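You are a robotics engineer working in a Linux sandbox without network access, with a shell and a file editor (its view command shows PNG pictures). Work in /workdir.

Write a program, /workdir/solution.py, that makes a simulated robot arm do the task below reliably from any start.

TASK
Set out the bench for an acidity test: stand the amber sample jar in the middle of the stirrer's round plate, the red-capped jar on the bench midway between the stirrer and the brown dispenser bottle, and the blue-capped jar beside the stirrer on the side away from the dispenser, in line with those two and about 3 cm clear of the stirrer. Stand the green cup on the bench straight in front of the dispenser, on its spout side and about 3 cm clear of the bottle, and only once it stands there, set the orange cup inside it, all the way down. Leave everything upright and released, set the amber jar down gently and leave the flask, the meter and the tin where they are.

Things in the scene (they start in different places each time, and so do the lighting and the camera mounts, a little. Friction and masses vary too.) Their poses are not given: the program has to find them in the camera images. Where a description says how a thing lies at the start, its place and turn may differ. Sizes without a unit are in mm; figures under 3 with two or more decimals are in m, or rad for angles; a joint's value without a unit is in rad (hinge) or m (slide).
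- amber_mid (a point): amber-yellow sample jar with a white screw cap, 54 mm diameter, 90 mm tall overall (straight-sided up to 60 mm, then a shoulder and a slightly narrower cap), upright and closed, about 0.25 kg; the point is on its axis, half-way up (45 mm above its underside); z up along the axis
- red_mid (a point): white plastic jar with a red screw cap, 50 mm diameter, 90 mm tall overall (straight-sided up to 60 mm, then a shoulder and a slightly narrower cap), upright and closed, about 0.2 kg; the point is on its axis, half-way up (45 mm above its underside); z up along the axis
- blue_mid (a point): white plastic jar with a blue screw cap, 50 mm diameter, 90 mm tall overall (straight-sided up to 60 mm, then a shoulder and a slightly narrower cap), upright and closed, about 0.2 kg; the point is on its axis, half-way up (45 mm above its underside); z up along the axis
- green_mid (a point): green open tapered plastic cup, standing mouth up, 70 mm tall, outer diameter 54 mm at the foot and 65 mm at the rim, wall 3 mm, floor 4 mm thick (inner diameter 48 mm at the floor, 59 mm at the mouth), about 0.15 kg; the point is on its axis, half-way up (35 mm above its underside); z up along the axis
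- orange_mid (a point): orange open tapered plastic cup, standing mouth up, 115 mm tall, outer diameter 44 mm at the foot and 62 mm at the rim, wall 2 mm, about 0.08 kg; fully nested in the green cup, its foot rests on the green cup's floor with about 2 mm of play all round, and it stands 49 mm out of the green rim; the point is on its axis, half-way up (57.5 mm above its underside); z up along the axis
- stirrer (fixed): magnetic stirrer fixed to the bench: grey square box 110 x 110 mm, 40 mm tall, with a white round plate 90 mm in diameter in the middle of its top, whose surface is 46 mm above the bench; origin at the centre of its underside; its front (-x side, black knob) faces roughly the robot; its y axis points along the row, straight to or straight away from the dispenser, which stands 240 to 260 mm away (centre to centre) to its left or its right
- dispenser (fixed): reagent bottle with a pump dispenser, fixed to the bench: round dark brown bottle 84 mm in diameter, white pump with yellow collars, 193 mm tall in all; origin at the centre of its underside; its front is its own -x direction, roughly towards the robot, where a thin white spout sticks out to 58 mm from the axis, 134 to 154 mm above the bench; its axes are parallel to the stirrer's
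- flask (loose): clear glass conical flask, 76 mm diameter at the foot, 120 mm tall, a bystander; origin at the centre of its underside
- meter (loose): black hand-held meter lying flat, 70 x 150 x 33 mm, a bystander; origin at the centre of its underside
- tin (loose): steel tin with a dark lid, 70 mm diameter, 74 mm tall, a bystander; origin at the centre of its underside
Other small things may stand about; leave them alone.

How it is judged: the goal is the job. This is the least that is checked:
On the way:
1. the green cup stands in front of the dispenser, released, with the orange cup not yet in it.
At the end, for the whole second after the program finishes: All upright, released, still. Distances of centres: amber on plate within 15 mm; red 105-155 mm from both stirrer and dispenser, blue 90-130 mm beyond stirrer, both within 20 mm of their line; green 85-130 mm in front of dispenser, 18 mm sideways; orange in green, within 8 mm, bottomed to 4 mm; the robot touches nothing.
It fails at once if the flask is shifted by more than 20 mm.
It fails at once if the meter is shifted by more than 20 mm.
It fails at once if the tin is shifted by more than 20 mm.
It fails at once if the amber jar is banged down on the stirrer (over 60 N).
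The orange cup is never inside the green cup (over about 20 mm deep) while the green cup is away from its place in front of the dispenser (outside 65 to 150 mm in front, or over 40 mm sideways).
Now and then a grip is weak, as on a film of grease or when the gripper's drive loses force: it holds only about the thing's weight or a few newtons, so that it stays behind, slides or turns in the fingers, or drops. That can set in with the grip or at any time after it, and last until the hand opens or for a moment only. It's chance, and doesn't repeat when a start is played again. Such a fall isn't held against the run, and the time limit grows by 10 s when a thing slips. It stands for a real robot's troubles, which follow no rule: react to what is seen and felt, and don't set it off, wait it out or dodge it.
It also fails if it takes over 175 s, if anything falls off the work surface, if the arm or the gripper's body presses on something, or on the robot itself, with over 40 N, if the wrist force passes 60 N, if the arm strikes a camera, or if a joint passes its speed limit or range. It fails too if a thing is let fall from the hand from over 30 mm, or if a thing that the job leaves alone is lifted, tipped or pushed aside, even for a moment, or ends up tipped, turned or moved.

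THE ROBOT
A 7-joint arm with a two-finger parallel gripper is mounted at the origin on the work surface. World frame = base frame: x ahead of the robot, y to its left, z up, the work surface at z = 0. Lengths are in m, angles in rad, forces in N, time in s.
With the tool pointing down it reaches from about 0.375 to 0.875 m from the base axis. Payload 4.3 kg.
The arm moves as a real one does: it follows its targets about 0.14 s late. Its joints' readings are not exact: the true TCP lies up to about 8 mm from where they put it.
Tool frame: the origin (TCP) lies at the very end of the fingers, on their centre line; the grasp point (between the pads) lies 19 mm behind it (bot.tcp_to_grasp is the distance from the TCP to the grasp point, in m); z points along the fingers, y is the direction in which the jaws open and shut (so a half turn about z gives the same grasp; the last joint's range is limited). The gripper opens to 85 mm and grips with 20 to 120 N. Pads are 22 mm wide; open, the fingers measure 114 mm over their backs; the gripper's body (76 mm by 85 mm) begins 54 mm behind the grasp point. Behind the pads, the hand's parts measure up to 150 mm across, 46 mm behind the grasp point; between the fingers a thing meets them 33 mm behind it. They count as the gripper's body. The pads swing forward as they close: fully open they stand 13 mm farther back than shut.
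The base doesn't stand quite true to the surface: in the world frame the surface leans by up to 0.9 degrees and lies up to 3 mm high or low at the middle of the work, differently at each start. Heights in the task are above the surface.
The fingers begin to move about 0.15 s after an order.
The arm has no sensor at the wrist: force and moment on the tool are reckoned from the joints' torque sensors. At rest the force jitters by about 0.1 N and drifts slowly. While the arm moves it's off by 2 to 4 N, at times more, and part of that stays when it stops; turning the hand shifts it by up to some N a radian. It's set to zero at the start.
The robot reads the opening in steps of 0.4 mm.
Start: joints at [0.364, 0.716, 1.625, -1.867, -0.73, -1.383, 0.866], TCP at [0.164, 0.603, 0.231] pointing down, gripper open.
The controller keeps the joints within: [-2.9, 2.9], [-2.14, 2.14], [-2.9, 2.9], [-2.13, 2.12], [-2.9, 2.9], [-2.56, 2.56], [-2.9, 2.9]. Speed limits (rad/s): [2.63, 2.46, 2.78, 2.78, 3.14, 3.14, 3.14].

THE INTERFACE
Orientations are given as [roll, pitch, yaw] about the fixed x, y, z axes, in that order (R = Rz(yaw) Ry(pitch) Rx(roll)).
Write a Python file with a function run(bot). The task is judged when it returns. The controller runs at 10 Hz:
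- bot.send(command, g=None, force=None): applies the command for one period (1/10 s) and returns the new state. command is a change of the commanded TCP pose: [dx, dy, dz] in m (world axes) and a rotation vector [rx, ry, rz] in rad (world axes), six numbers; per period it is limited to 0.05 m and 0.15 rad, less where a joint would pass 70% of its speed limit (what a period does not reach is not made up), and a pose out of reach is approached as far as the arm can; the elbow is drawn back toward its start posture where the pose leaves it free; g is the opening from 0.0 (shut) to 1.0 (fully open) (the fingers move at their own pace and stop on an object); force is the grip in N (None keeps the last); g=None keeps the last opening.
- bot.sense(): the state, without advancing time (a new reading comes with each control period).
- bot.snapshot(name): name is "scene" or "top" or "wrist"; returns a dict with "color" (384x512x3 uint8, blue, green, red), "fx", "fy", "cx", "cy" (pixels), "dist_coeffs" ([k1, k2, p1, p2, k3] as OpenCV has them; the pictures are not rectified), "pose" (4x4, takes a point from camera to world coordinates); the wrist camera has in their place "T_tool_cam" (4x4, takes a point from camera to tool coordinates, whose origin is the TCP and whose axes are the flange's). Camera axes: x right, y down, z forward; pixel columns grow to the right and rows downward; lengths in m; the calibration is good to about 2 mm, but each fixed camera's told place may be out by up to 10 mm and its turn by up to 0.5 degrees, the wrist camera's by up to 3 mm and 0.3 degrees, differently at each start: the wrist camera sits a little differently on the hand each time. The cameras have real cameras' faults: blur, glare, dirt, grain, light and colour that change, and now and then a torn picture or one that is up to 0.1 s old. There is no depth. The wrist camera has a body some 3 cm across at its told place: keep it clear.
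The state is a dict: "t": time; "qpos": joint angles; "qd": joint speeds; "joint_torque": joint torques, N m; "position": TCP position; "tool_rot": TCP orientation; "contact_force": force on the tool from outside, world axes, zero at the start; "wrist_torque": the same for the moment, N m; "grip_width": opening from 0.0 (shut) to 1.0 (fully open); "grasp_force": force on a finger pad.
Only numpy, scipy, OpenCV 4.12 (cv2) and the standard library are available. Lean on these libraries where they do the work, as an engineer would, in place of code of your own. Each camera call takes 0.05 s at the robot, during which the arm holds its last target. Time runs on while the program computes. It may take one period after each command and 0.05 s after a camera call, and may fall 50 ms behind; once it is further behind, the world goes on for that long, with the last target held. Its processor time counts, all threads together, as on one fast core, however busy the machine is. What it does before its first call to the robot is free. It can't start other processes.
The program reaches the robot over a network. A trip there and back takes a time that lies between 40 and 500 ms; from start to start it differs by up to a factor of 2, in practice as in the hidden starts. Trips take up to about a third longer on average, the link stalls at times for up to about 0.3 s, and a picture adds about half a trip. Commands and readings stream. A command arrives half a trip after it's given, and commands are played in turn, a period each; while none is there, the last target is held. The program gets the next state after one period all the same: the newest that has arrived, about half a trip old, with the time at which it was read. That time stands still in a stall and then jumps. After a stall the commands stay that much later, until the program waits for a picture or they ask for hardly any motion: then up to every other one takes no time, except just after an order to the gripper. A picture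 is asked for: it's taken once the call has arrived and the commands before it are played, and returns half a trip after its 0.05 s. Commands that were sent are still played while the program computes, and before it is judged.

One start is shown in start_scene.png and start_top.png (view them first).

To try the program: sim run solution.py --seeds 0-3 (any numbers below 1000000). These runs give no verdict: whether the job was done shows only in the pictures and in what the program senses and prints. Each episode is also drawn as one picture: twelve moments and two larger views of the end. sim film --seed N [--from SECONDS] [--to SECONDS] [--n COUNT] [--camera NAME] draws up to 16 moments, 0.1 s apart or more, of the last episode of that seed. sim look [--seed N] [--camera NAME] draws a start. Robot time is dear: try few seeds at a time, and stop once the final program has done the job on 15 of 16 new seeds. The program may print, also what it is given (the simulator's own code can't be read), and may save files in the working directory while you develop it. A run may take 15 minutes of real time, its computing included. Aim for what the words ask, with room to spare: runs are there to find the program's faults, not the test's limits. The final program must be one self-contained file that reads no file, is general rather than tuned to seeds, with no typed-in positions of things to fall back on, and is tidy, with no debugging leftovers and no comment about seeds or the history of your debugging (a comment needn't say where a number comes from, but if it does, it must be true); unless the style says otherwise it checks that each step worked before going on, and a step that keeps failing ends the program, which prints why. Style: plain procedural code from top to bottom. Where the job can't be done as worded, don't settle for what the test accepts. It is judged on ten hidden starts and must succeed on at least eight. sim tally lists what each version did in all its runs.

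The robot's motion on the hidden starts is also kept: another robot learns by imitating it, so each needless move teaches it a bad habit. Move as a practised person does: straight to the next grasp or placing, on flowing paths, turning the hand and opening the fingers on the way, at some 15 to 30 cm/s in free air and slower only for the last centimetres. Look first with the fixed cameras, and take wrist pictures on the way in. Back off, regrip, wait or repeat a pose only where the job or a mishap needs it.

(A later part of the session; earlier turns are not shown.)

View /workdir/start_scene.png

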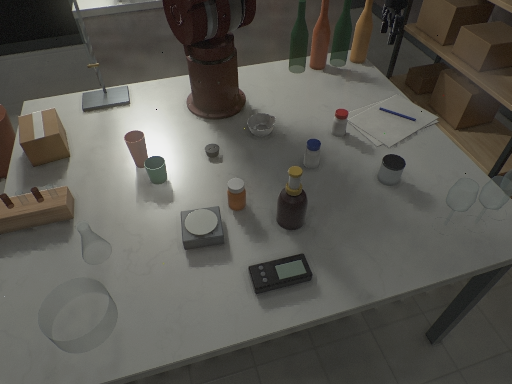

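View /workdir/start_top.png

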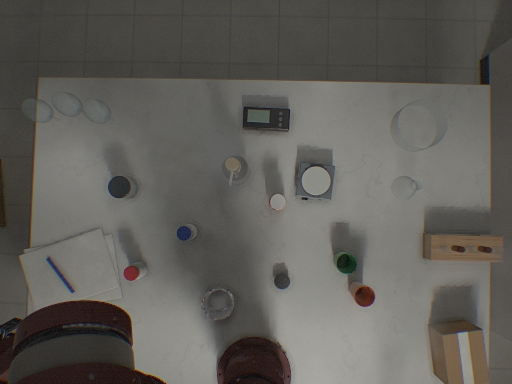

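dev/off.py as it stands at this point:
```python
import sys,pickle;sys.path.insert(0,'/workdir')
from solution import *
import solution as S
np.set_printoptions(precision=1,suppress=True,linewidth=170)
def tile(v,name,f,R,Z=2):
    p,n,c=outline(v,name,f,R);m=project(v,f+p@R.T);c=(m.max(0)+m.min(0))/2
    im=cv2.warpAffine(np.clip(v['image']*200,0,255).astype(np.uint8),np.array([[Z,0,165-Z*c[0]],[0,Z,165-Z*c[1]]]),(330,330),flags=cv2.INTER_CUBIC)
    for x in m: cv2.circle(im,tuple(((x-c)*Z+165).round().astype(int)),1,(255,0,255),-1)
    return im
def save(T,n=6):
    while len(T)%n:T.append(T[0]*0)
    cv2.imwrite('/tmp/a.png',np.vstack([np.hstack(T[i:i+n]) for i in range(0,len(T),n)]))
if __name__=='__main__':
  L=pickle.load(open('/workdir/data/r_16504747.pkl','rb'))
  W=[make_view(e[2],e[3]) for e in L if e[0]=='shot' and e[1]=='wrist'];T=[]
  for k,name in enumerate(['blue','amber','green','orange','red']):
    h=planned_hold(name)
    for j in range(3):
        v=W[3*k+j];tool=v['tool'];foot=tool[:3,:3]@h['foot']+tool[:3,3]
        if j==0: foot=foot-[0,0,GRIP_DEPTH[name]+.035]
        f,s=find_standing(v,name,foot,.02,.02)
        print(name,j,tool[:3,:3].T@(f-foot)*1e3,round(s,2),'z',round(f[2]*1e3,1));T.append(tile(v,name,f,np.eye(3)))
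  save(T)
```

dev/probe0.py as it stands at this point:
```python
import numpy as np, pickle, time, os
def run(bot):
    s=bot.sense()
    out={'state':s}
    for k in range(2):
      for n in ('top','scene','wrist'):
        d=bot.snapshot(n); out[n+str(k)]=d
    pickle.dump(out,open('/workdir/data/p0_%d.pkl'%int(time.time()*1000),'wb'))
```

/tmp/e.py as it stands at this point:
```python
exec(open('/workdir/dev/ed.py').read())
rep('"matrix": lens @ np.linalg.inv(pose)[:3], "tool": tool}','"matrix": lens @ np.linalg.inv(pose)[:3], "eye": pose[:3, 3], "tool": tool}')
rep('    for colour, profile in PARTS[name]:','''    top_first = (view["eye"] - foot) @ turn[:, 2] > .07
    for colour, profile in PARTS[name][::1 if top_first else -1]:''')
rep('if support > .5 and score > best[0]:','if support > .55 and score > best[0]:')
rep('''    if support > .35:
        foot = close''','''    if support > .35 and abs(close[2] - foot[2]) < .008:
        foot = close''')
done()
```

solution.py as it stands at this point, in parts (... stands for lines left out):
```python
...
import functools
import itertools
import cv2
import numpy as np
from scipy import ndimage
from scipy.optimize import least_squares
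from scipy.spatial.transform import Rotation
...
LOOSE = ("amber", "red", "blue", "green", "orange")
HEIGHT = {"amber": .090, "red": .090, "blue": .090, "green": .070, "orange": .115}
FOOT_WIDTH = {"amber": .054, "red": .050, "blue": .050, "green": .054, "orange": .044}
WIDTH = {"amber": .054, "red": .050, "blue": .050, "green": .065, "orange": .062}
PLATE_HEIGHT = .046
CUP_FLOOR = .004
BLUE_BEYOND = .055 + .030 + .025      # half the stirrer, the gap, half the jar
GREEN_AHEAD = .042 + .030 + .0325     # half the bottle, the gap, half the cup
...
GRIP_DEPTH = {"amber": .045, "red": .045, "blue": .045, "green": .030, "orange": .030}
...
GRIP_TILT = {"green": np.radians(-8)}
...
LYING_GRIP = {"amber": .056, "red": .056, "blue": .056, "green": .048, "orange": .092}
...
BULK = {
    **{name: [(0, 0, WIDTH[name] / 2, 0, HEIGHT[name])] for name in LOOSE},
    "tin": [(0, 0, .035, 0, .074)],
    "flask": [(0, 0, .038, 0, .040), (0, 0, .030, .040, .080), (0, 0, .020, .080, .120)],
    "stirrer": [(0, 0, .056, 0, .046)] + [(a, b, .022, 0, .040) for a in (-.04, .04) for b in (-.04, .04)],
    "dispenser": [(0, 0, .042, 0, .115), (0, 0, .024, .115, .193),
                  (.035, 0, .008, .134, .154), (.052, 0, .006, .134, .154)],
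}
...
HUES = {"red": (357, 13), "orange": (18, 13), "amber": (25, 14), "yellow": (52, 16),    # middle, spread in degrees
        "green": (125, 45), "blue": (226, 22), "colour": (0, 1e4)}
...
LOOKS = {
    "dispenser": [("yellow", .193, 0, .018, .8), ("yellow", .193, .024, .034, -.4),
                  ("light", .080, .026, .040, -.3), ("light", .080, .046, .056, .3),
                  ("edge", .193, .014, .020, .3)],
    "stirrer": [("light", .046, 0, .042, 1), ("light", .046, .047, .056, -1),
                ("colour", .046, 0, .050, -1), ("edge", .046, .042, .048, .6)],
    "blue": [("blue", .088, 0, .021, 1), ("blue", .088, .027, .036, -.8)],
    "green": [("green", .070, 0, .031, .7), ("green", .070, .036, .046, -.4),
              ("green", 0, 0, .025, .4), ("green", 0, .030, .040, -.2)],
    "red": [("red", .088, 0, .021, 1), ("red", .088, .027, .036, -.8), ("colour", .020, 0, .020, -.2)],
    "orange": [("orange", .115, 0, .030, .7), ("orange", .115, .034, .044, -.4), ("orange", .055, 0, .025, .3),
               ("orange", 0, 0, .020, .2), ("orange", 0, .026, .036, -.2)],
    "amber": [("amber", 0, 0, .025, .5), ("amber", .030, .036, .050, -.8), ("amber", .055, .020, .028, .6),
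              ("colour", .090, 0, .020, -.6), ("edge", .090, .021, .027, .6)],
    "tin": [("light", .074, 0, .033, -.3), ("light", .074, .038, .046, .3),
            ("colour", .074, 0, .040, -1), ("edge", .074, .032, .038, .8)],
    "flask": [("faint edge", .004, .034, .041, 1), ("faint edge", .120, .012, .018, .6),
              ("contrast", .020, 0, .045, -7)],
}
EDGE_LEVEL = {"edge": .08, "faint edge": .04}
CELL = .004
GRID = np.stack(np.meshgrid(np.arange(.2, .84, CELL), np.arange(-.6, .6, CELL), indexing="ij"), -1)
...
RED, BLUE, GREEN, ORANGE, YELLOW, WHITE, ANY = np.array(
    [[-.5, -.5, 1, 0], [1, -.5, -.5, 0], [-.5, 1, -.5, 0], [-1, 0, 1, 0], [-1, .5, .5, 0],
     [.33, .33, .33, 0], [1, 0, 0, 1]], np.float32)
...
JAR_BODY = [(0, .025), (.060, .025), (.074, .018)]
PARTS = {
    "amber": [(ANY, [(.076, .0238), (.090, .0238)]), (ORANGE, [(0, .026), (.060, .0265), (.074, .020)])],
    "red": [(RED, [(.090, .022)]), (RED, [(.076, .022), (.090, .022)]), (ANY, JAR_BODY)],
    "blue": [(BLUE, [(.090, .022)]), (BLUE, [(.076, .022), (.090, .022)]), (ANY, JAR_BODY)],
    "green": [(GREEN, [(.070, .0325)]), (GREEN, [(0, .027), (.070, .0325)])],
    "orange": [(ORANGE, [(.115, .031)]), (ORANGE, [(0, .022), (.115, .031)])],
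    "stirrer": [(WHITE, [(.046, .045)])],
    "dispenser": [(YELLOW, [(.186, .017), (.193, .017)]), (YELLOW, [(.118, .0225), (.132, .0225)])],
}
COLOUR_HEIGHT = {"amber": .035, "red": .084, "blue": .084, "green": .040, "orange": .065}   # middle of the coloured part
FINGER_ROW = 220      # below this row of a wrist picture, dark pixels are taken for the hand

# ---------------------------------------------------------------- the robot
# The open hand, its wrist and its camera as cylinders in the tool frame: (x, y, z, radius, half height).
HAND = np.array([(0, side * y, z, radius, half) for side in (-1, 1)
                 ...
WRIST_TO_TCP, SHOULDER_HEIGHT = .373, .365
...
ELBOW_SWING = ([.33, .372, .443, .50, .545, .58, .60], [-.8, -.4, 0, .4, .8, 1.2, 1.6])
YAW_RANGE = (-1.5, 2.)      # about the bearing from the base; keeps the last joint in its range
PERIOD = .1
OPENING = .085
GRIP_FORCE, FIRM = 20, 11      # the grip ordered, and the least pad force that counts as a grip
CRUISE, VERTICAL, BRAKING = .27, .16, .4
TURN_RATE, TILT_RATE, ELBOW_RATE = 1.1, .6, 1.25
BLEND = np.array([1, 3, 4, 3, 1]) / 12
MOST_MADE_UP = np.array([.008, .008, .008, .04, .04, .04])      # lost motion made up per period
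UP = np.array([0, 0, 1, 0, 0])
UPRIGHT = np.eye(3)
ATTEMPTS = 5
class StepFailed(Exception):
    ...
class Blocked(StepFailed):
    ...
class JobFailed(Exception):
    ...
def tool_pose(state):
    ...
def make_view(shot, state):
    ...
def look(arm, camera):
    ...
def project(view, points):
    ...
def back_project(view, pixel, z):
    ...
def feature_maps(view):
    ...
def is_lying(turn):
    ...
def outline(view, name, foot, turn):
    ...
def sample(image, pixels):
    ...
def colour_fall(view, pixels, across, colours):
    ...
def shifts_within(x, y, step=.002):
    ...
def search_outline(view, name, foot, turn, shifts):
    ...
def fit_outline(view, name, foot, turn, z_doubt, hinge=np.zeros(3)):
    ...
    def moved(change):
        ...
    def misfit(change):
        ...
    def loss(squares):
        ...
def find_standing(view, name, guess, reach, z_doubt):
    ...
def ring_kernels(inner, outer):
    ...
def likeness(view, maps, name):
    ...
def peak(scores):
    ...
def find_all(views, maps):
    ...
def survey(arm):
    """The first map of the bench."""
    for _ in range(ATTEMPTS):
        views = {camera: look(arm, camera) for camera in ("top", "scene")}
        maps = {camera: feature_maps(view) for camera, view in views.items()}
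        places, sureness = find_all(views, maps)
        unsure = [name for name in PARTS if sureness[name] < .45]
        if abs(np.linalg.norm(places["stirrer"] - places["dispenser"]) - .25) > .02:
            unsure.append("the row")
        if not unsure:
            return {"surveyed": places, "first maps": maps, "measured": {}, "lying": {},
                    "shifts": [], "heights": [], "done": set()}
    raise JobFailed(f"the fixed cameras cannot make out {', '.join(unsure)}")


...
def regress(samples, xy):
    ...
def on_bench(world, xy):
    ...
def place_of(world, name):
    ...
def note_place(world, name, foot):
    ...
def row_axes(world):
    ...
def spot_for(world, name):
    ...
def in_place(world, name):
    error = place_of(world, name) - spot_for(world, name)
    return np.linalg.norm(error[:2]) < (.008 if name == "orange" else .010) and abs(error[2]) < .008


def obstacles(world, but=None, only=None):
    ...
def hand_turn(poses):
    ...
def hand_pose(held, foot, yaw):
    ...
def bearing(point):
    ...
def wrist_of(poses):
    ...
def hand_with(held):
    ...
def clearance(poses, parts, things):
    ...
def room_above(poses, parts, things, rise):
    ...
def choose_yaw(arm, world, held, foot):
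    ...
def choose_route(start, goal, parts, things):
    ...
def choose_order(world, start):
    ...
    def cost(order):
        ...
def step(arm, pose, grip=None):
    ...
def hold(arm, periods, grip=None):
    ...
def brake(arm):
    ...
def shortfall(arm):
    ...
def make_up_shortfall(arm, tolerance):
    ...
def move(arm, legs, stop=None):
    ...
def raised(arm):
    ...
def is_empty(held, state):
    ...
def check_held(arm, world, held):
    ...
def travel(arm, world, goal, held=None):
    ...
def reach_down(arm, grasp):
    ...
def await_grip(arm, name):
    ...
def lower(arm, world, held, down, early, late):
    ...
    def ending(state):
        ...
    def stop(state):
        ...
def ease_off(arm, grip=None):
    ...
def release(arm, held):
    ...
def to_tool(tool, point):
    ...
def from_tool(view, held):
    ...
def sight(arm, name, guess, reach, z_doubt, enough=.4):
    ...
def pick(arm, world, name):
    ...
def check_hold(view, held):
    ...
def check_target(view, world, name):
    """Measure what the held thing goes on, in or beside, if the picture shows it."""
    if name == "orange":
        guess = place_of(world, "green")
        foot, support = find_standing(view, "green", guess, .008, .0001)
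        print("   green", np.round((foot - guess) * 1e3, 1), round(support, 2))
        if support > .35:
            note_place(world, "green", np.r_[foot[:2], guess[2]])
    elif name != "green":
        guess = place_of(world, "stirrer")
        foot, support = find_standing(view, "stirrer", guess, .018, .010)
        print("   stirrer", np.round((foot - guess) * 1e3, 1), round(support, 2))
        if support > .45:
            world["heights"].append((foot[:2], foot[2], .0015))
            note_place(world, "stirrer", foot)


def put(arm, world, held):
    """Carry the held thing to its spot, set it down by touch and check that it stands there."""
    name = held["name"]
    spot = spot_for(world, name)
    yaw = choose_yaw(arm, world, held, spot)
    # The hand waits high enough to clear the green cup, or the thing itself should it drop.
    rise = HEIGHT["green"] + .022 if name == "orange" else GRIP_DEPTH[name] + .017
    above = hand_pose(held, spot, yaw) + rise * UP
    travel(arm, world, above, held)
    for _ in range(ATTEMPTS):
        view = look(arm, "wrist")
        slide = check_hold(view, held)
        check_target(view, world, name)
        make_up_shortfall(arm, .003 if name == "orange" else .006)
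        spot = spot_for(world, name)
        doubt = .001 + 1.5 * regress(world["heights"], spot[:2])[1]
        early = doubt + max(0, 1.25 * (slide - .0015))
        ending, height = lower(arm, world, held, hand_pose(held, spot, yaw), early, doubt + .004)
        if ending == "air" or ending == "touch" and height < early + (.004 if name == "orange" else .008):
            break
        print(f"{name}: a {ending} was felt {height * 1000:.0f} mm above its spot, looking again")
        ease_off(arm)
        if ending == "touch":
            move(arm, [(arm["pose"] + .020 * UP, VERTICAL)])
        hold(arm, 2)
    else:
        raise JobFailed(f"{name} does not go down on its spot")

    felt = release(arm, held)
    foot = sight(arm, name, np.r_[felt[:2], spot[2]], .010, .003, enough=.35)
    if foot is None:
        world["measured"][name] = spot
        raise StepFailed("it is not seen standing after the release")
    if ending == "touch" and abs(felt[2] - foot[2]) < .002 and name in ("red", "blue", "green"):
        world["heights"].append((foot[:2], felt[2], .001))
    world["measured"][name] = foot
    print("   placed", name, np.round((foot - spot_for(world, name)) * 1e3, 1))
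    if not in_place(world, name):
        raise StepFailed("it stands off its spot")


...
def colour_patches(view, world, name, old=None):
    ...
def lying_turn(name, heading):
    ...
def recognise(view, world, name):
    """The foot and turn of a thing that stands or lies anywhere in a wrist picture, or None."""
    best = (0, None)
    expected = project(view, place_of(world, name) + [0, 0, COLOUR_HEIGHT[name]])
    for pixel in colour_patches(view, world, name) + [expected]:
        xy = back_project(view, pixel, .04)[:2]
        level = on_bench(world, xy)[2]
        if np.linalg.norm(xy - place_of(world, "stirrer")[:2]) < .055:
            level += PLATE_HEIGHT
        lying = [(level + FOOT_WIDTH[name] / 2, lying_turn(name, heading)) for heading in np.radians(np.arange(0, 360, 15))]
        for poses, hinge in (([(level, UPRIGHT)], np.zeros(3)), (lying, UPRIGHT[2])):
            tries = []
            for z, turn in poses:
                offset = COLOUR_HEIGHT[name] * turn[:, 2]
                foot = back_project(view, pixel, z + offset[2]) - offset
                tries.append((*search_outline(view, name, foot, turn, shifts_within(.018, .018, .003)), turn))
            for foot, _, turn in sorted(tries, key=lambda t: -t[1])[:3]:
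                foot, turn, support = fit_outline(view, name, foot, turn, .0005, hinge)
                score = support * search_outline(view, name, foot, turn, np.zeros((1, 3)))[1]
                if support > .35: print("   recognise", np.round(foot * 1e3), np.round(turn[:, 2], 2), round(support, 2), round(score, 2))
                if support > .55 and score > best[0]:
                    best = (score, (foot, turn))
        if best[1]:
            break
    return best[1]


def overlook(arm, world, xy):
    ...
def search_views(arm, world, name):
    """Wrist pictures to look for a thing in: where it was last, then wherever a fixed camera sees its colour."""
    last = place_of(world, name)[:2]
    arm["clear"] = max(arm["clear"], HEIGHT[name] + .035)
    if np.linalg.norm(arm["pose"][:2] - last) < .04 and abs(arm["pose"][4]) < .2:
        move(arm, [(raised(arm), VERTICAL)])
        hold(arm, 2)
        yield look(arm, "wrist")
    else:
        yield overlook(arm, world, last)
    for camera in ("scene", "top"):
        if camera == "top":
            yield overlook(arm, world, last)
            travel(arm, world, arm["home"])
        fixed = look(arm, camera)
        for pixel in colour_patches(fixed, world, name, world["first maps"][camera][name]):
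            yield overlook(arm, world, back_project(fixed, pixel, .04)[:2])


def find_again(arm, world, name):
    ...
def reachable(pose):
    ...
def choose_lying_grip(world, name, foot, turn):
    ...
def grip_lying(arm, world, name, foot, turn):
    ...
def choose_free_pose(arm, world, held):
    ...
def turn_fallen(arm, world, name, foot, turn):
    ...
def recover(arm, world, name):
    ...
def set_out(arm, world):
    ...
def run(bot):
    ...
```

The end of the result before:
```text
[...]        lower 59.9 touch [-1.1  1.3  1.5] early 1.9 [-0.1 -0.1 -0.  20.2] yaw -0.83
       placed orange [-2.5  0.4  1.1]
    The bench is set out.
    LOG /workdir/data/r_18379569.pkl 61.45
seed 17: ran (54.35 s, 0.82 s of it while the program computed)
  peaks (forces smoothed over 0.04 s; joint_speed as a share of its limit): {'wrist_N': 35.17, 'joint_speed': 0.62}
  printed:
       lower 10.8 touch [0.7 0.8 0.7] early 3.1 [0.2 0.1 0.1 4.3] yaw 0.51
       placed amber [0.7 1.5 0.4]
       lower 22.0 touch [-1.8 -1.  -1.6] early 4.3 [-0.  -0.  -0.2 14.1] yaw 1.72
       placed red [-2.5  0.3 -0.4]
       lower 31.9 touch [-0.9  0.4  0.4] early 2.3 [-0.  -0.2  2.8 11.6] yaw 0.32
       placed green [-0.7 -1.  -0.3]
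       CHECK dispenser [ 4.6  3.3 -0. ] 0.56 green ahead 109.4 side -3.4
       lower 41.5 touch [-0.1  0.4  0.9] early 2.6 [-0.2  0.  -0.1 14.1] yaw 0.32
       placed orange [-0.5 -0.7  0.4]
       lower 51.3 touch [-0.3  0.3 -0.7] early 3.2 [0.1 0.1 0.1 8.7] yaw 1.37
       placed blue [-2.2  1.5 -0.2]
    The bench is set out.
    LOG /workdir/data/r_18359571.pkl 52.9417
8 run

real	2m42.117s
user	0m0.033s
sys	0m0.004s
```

```bash
cd /workdir; cat > dev/ev6.py <<'E'
import sys,re;sys.path.insert(0,'/workdir/dev')
from off import *
T=[];T2=[];T3=[];OUT=[]
for blk in open('/tmp/o.txt').read().split('\nseed ')[:8]:
    f=re.search(r'LOG (\S+)',blk).group(1);L=pickle.load(open(f,'rb'))
    V={e[1]:make_view(e[2],e[3]) for e in L[:2]};p,_=find_all(V,{c:feature_maps(v) for c,v in V.items()})
    T.append(tile(V['top'],'dispenser',np.r_[p['dispenser'],0],UPRIGHT,8))
    S=[e for e in L if e[0]=='shot' and e[1]=='wrist' and e[3]['grasp_force']>5 and e[3]['grip_width']*85>57]
    g=np.array(re.findall(r'sight green \[(.*?)\]',blk)[-1].split(),float)/1e3
    vg,vo=[make_view(e[2],e[3]) for e in (S[0],S[-1])]
    w={'surveyed':p};al,ah=row_axes(w);d=np.r_[g[:2]-ah*GREEN_AHEAD,g[2]]
    f,su=find_standing(vo,'dispenser',d,.012,.0001);T2.append(tile(vo,'dispenser',f,UPRIGHT,2));OUT.append((vg,vo,d,f))
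    PARTS['b']=[(YELLOW,[(.118,.0225),(.132,.0225)]),(ANY,[(0,.042),(.085,.042),(.118,.022)])]
    T3.append(tile(vg,'b',f,UPRIGHT,1.3))
save([cv2.resize(t,(250,250)) for t in T+T2+T3],8)
pickle.dump(OUT,open('/tmp/disp.pkl','wb'))
E
python3 dev/ev6.py
```

View /tmp/a.png

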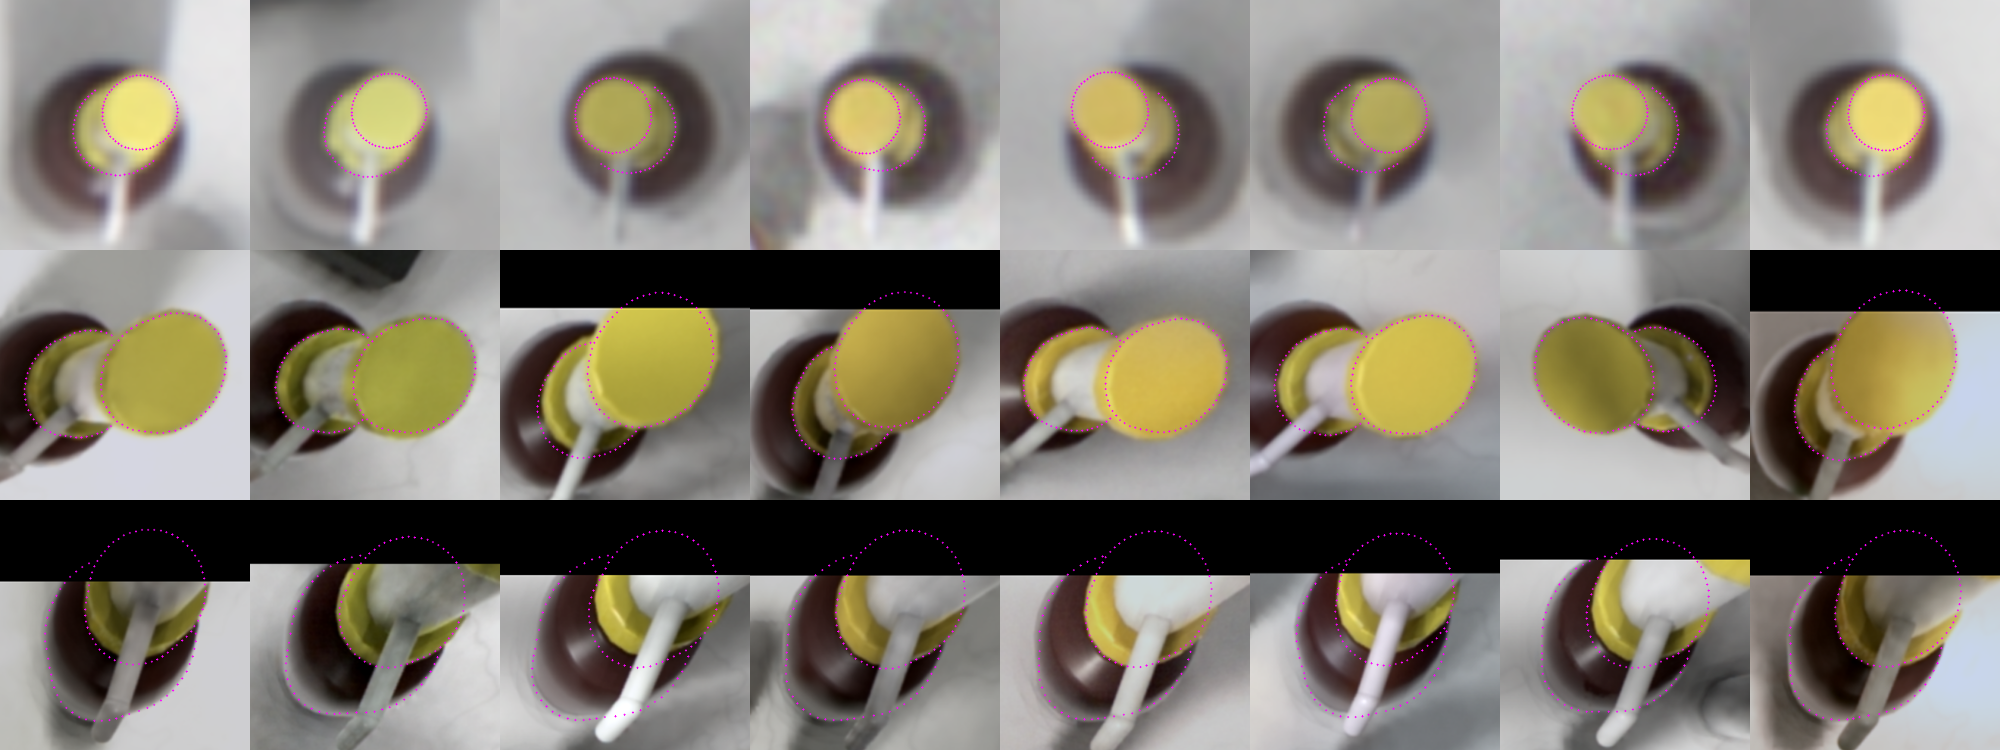

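```bash
cd /workdir; cat > dev/ev7.py <<'E'
import sys,re;sys.path.insert(0,'/workdir/dev')
from off import *
OUT=pickle.load(open('/tmp/disp.pkl','rb'));T=[]
for z0,z1,r in((.118,.132,.0225),(.118,.134,.022),(.122,.134,.022),(.120,.134,.0225)):
  PARTS['b']=[(YELLOW,[(z0,r),(z1,r)])];E=[];S=[]
  for vg,vo,d,f in OUT:
    g,su=find_standing(vg,'b',d,.014,.0001);h,s2=find_standing(vo,'b',f,.004,.0001);E.append(np.r_[(g-f)[:2],(g-h)[:2],(d-f)[:2]]*1e3);S.append(su*100)
    if z1==.134 and z0==.118:T.append(tile(vg,'b',g,UPRIGHT,1.6))
  print(z0,z1,r,np.mean(E,0),np.std(E,0),np.array(S))
save(T,4)
E
python3 dev/ev7.py
```

View /tmp/a.png

```text
0.118 0.132 0.0225 [ 2.2 -0.8  1.1 -0.4 -4.8  2.6] [2.1 1.2 1.4 1.5 1.6 4.2] [35.9 28.1 26.6 42.2 28.1 46.9 34.4 34.4]
0.118 0.134 0.022 [ 1.6 -1.   0.8 -1.  -4.8  2.6] [2.2 0.9 1.4 1.1 1.6 4.2] [34.4 26.6 28.1 34.4 28.1 43.8 31.2 32.8]
0.122 0.134 0.022 [ 0.5  0.2  0.4 -0.2 -4.8  2.6] [2.2 1.  1.5 0.9 1.6 4.2] [39.1 28.1 23.4 39.1 23.4 43.8 32.8 39.1]
0.12 0.134 0.0225 [ 1.6 -0.3  0.9 -0.1 -4.8  2.6] [2.2 1.  1.5 1.1 1.6 4.2] [48.4 29.7 32.8 45.3 28.1 48.4 46.9 42.2]
```

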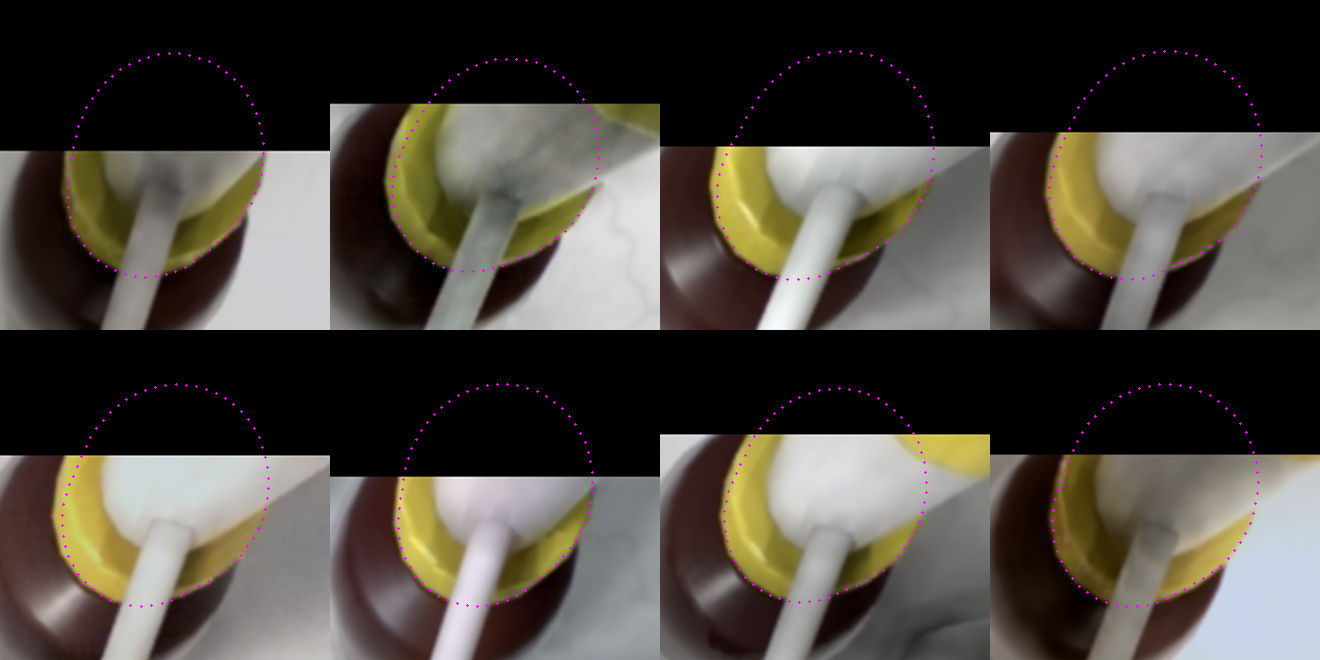

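```bash
cd /workdir; cat > /tmp/e.py <<'E'
exec(open('/workdir/dev/ed.py').read())
rep('''(YELLOW, [(.118, .0225), (.132, .0225)])],
}''','''COLLAR],
    "collar": [COLLAR],
}''')
rep('PARTS = {','COLLAR = (YELLOW, [(.120, .023), (.134, .023)])\nPARTS = {')
rep('[name for name in PARTS if sureness[name] < .45]','[name for name in (*LOOSE, "stirrer", "dispenser") if sureness[name] < .35]')
rep('''    elif name != "green":
        guess = place_of(world, "stirrer")''','''    elif name == "green":
        foot, support = find_standing(view, "collar", place_of(world, "dispenser"), .014, .0001)
        print("   collar", np.round((foot - place_of(world, "dispenser")) * 1e3, 1), round(support, 2))
        if support > .22:
            note_place(world, "dispenser", foot)
    else:
        guess = place_of(world, "stirrer")''')
rep('early, doubt + .004)','early, doubt + .010)')
rep('''    return np.linalg.norm(error[:2]) < (.008 if name == "orange" else .010) and abs(error[2]) < .008''',
'''    sideways, height = (.007, .004) if name == "orange" else (.010, .008)
    return np.linalg.norm(error[:2]) < sideways and abs(error[2]) < height''')
rep('''            level += PLATE_HEIGHT
''','''            level += PLATE_HEIGHT
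        in_cup = name == "orange" and np.linalg.norm(xy - place_of(world, "green")[:2]) < .04
''')
rep('(([(level, UPRIGHT)], np.zeros(3))','(([(level + in_cup * CUP_FLOOR, UPRIGHT)], np.zeros(3))')
rep('''        for pixel in colour_patches(fixed, world, name, world["first maps"][camera][name]):''','''        old = world["first maps"][camera][name] if name in world["measured"] else None
        for pixel in colour_patches(fixed, world, name, old):''')
done()
E
python3 /tmp/e.py
sed -i 's/range(2)/range(1)/; s/p0_/p2_/; s/,.wrist.)/)/' dev/probe0.py; sim run dev/probe0.py --seeds 100-139 | grep -c ran
cat > dev/ev8.py <<'E'
import sys,glob;sys.path.insert(0,'/workdir/dev')
from off import *
I=[]
for k,f in enumerate(sorted(glob.glob('/workdir/data/p2_*'))):
    d=pickle.load(open(f,'rb'));V={c:make_view(d[c+'0'],d['state']) for c in('top','scene')};p,su=find_all(V,{c:feature_maps(v) for c,v in V.items()})
    print(k,' '.join('%s %.2f'%(n[:3],s) for n,s in su.items()),'%.0f'%(1e3*np.linalg.norm(p['stirrer']-p['dispenser'])),'%.0f'%(1e3*min(np.linalg.norm(p['flask']-p[n]) for n in LOOSE)))
    im=np.clip(V['top']['image']*190,0,255).astype(np.uint8)
    for n,x in p.items():
        u=project(V['top'],np.r_[x,HEIGHT.get(n,.03)]).round().astype(int)
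        cv2.putText(im,n[0]+n[-1]*(n[-1]=='2'),tuple(u+[9,-6]),0,.5,(255,0,255));cv2.circle(im,tuple(u),1,(255,255,0),-1)
    cv2.putText(im,str(k),(65,105),0,.6,(0,0,255),2);I.append(im[90:320,60:460])
save(I,5)
E
python3 dev/ev8.py
```

View /tmp/a.png

```text
40
0 dis 1.80 sti 1.95 blu 1.78 gre 1.46 red 1.63 ora 1.86 amb 2.00 tin 1.46 fla 1.04 fla 0.87 253 101
1 dis 2.15 sti 1.72 blu 1.78 gre 1.50 red 1.67 ora 1.87 amb 1.72 tin 1.32 fla 0.95 fla 0.90 243 333
2 dis 2.08 sti 1.77 blu 1.88 gre 1.30 red 1.46 ora 1.92 amb 1.52 tin 1.42 fla 1.23 fla 1.02 256 278
3 dis 2.04 sti 1.97 blu 1.74 gre 1.77 red 1.57 ora 1.72 amb 1.78 tin 1.22 fla 1.20 fla 1.03 248 259
4 dis 1.97 sti 1.86 blu 1.87 gre 1.58 red 1.57 ora 1.87 amb 2.18 tin 1.58 fla 1.00 fla 0.78 256 201
5 dis 2.26 sti 1.75 blu 1.84 gre 1.39 red 1.65 ora 1.78 amb 1.74 tin 1.60 fla 1.05 fla 0.93 257 120
6 dis 1.91 sti 1.94 blu 1.77 gre 1.61 red 1.69 ora 1.93 amb 1.63 tin 1.40 fla 1.74 fla 0.92 245 100
7 dis 2.02 sti 1.73 blu 1.79 gre 1.83 red 1.65 ora 1.90 amb 1.91 tin 1.08 fla 1.19 fla 0.84 256 105
8 dis 1.90 sti 1.74 blu 1.86 gre 0.99 red 1.69 ora 1.94 amb 1.49 tin 1.66 fla 1.07 fla 0.93 259 102
9 dis 1.90 sti 1.85 blu 1.83 gre 1.42 red 1.49 ora 1.92 amb 1.87 tin 1.66 fla 1.65 fla 0.99 261 182
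10 dis 2.03 sti 1.41 blu 1.75 gre 1.44 red 1.63 ora 1.80 amb 1.78 tin 1.50 fla 1.64 fla 0.92 242 276
11 dis 2.14 sti 1.79 blu 1.80 gre 1.49 red 1.53 ora 1.83 amb 1.46 tin 1.38 fla 1.24 fla 0.97 259 142
12 dis 2.03 sti 1.95 blu 1.80 gre 1.48 red 1.52 ora 1.65 amb 1.66 tin 1.51 fla 1.24 fla 1.07 251 95
13 dis 1.77 sti 1.96 blu 1.76 gre 1.69 red 1.54 ora 1.65 amb 1.83 tin 1.66 fla 1.74 fla 1.36 250 139
14 dis 1.83 sti 1.80 blu 1.85 gre 0.99 red 1.49 ora 1.63 amb 1.65 tin 1.44 fla 1.39 fla 1.00 242 186
15 dis 1.79 sti 1.90 blu 1.78 gre 1.31 red 1.59 ora 1.11 amb 1.35 tin 1.41 fla 1.61 fla 1.00 258 238
16 dis 1.89 sti 1.82 blu 1.77 gre 1.06 red 1.46 ora 1.31 amb 2.04 tin 1.64 fla 1.06 fla 0.93 248 240
17 dis 1.99 sti 2.00 blu 1.69 gre 1.85 red 1.56 ora 1.89 amb 1.84 tin 1.49 fla 1.12 fla 0.89 256 285
18 dis 1.79 sti 1.80 blu 1.81 gre 1.21 red 1.61 ora 1.91 amb 1.27 tin 1.71 fla 1.72 fla 0.96 260 182
19 dis 2.29 sti 1.98 blu 1.74 gre 1.48 red 1.55 ora 1.82 amb 1.37 tin 1.71 fla 1.42 fla 1.10 262 296
20 dis 2.00 sti 1.71 blu 1.82 gre 1.66 red 1.62 ora 1.84 amb 1.56 tin 1.57 fla 1.54 fla 0.84 246 161
21 dis 1.92 sti 2.03 blu 1.81 gre 1.69 red 1.02 ora 1.83 amb 1.68 tin 1.27 fla 0.96 fla 0.89 245 100
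22 dis 1.87 sti 1.58 blu 1.74 gre 0.98 red 1.46 ora 1.72 amb 1.56 tin 1.20 fla 1.55 fla 1.14 250 213
23 dis 1.27 sti 1.46 blu 1.39 gre 0.33 red 1.05 ora 0.95 amb 0.70 tin 1.39 fla 1.04 fla 1.00 244 158
24 dis 2.02 sti 1.78 blu 1.83 gre 1.76 red 1.39 ora 1.48 amb 1.88 tin 1.47 fla 1.09 fla 0.87 241 156
25 dis 2.06 sti 1.66 blu 1.84 gre 1.15 red 1.57 ora 1.50 amb 1.21 tin 1.59 fla 1.52 fla 1.03 247 287
26 dis 1.85 sti 1.86 blu 1.84 gre 1.66 red 1.53 ora 1.94 amb 1.62 tin 1.31 fla 1.68 fla 0.88 257 188
27 dis 1.96 sti 1.60 blu 1.80 gre 1.53 red 1.56 ora 1.28 amb 0.98 tin 1.42 fla 1.61 fla 0.93 250 168
28 dis 1.97 sti 1.77 blu 1.72 gre 1.67 red 1.61 ora 1.70 amb 1.29 tin 1.24 fla 1.18 fla 0.96 249 244
29 dis 1.97 sti 1.85 blu 1.85 gre 1.47 red 1.08 ora 1.78 amb 1.60 tin 1.31 fla 1.16 fla 1.07 245 274
30 dis 2.15 sti 1.74 blu 1.90 gre 1.65 red 1.73 ora 1.73 amb 1.43 tin 1.57 fla 1.22 fla 1.02 249 107
31 dis 2.17 sti 1.79 blu 1.86 gre 1.39 red 1.64 ora 1.89 amb 1.34 tin 1.57 fla 1.15 fla 0.93 241 195
32 dis 1.95 sti 1.76 blu 1.86 gre 1.44 red 1.28 ora 1.41 amb 1.94 tin 1.52 fla 1.54 fla 0.93 249 255
33 dis 2.05 sti 1.89 blu 1.82 gre 1.73 red 0.83 ora 1.78 amb 0.89 tin 1.44 fla 1.05 fla 0.97 256 248
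34 dis 1.81 sti 1.92 blu 1.73 gre 1.40 red 1.49 ora 1.81 amb 1.90 tin 1.46 fla 1.18 fla 0.83 243 251
35 dis 1.98 sti 1.99 blu 1.81 gre 1.81 red 1.62 ora 1.79 amb 1.44 tin 1.44 fla 1.20 fla 0.93 255 208
36 dis 2.06 sti 2.03 blu 1.84 gre 1.61 red 1.48 ora 1.84 amb 1.81 tin 1.34 fla 0.98 fla 0.89 253 179
37 dis 1.98 sti 1.75 blu 1.82 gre 1.68 red 1.61 ora 1.84 amb 1.35 tin 1.54 fla 1.08 fla 0.99 250 232
38 dis 2.15 sti 1.83 blu 1.82 gre 1.06 red 1.58 ora 1.56 amb 1.31 tin 1.63 fla 1.53 fla 1.11 248 175
39 dis 2.05 sti 1.98 blu 1.48 gre 1.78 red 1.61 ora 1.58 amb 1.70 tin 1.57 fla 1.14 fla 1.02 259 98
```

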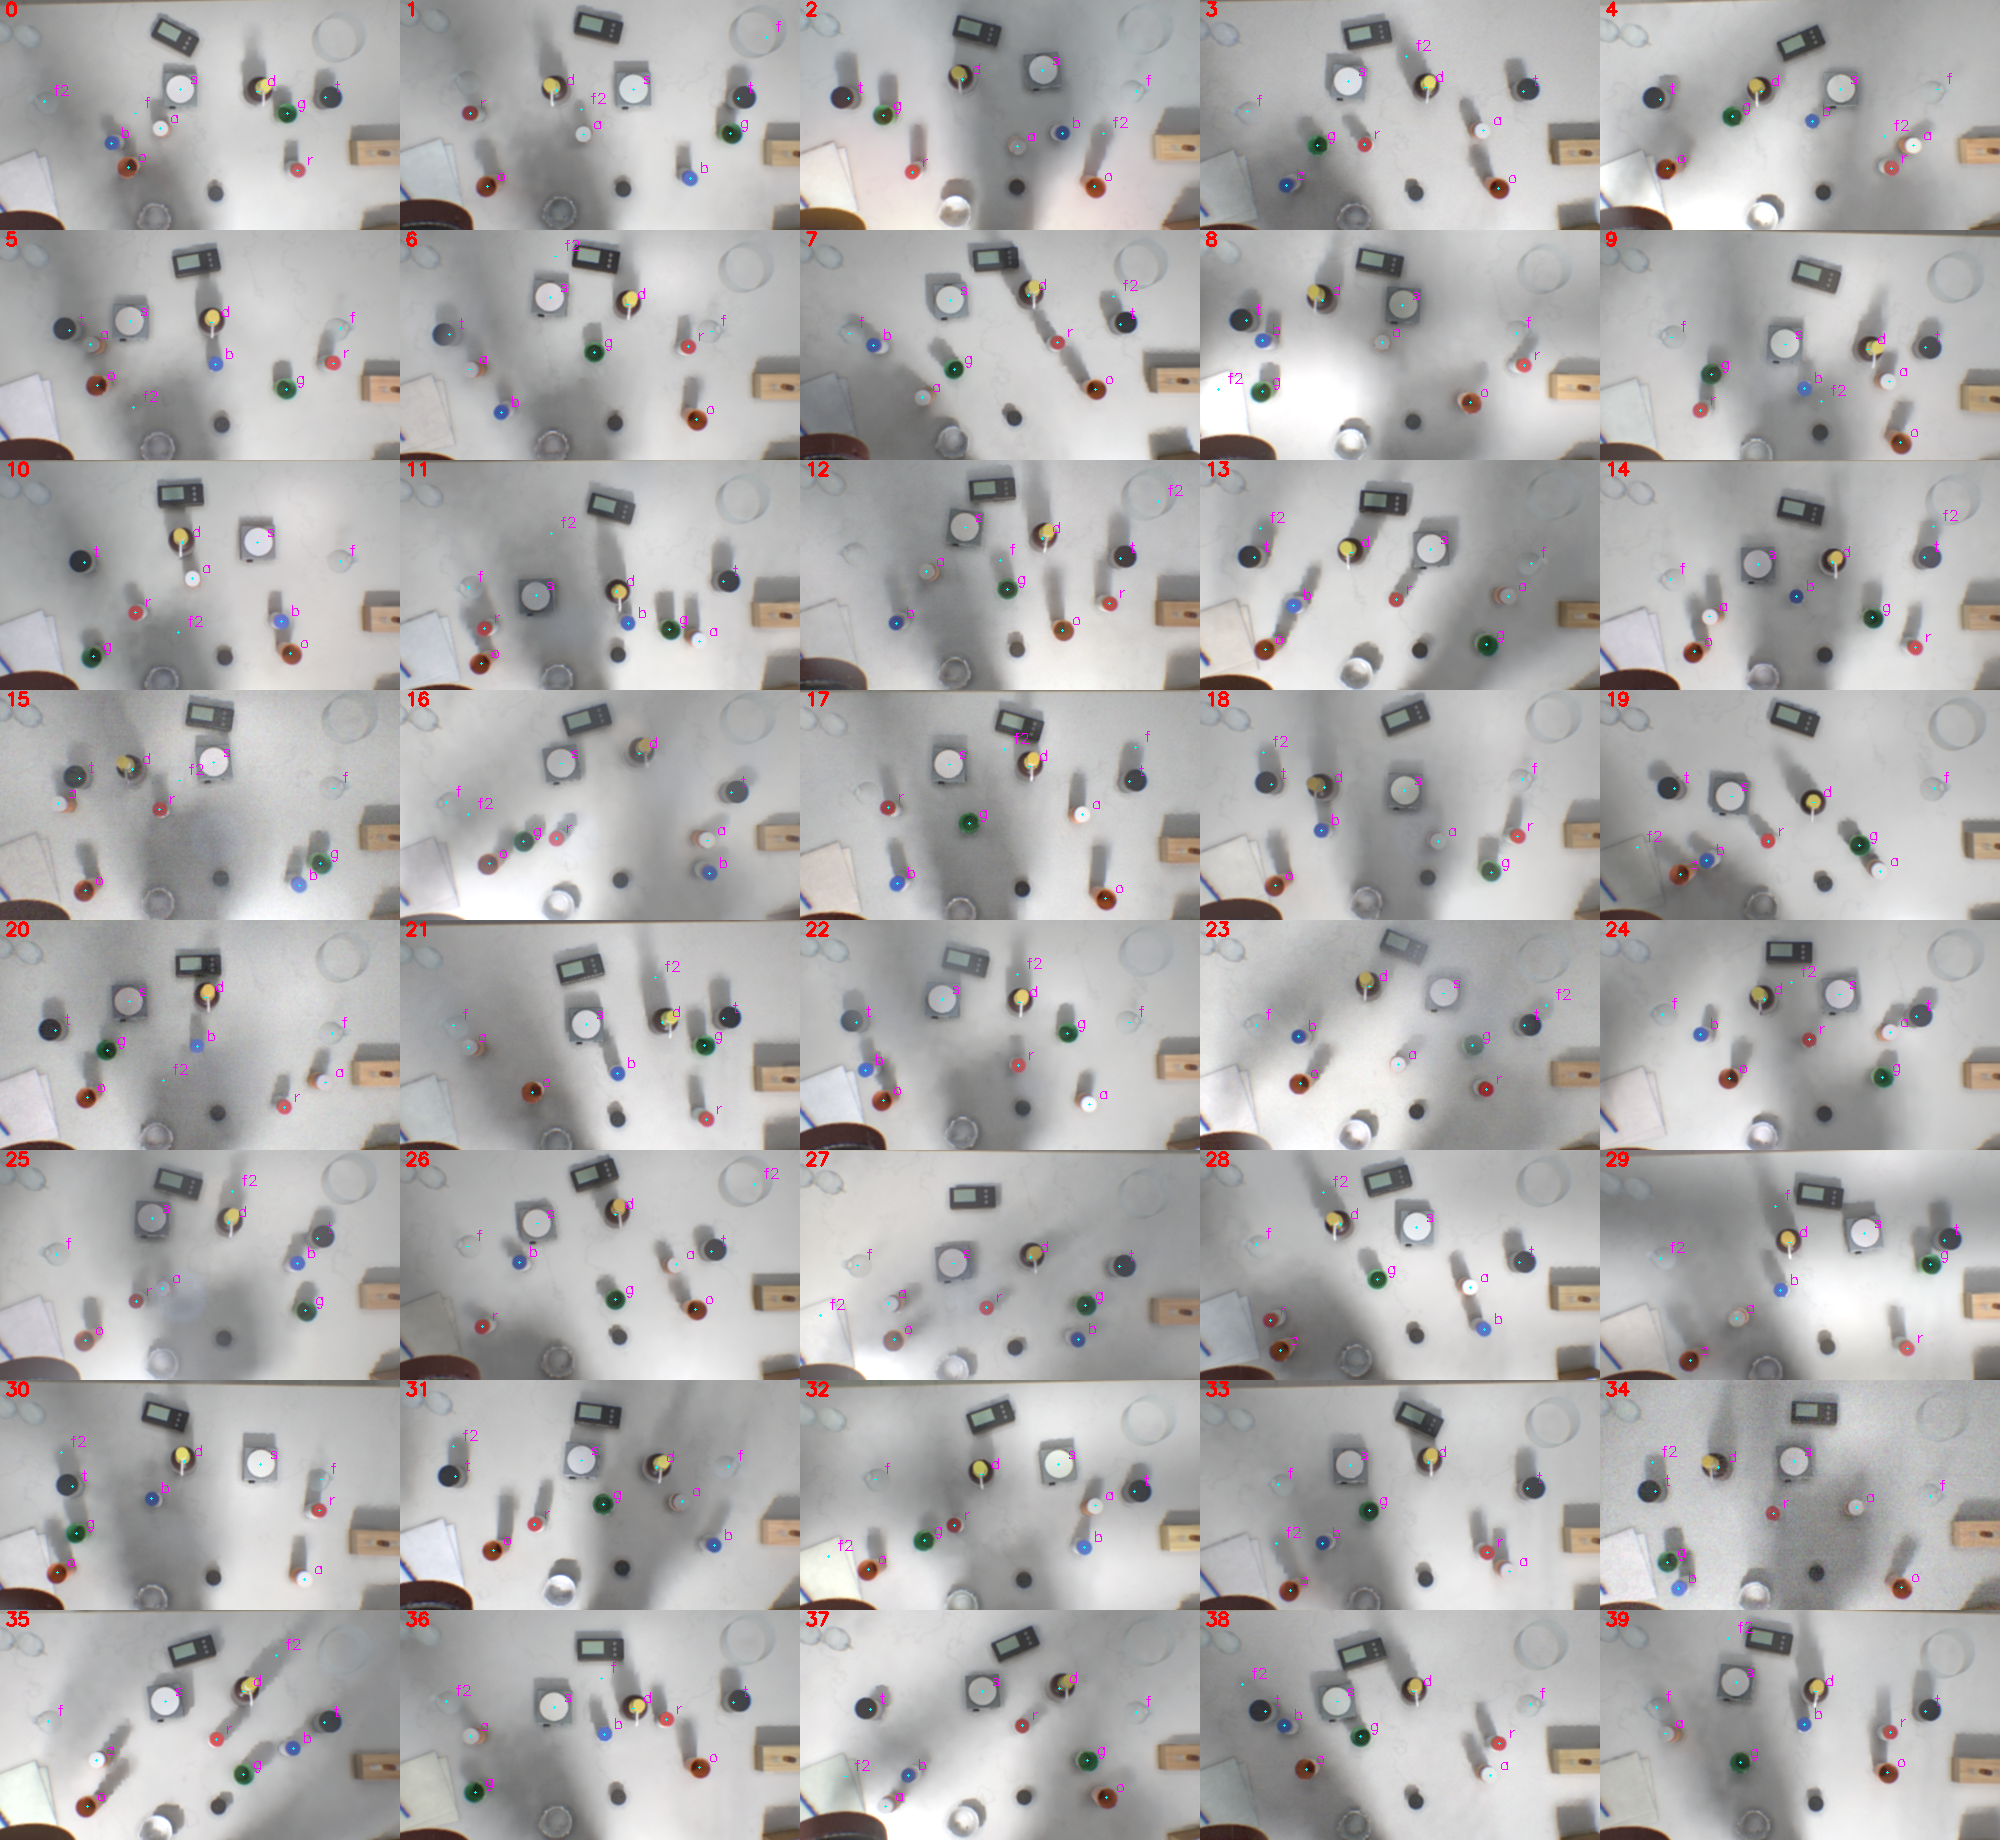

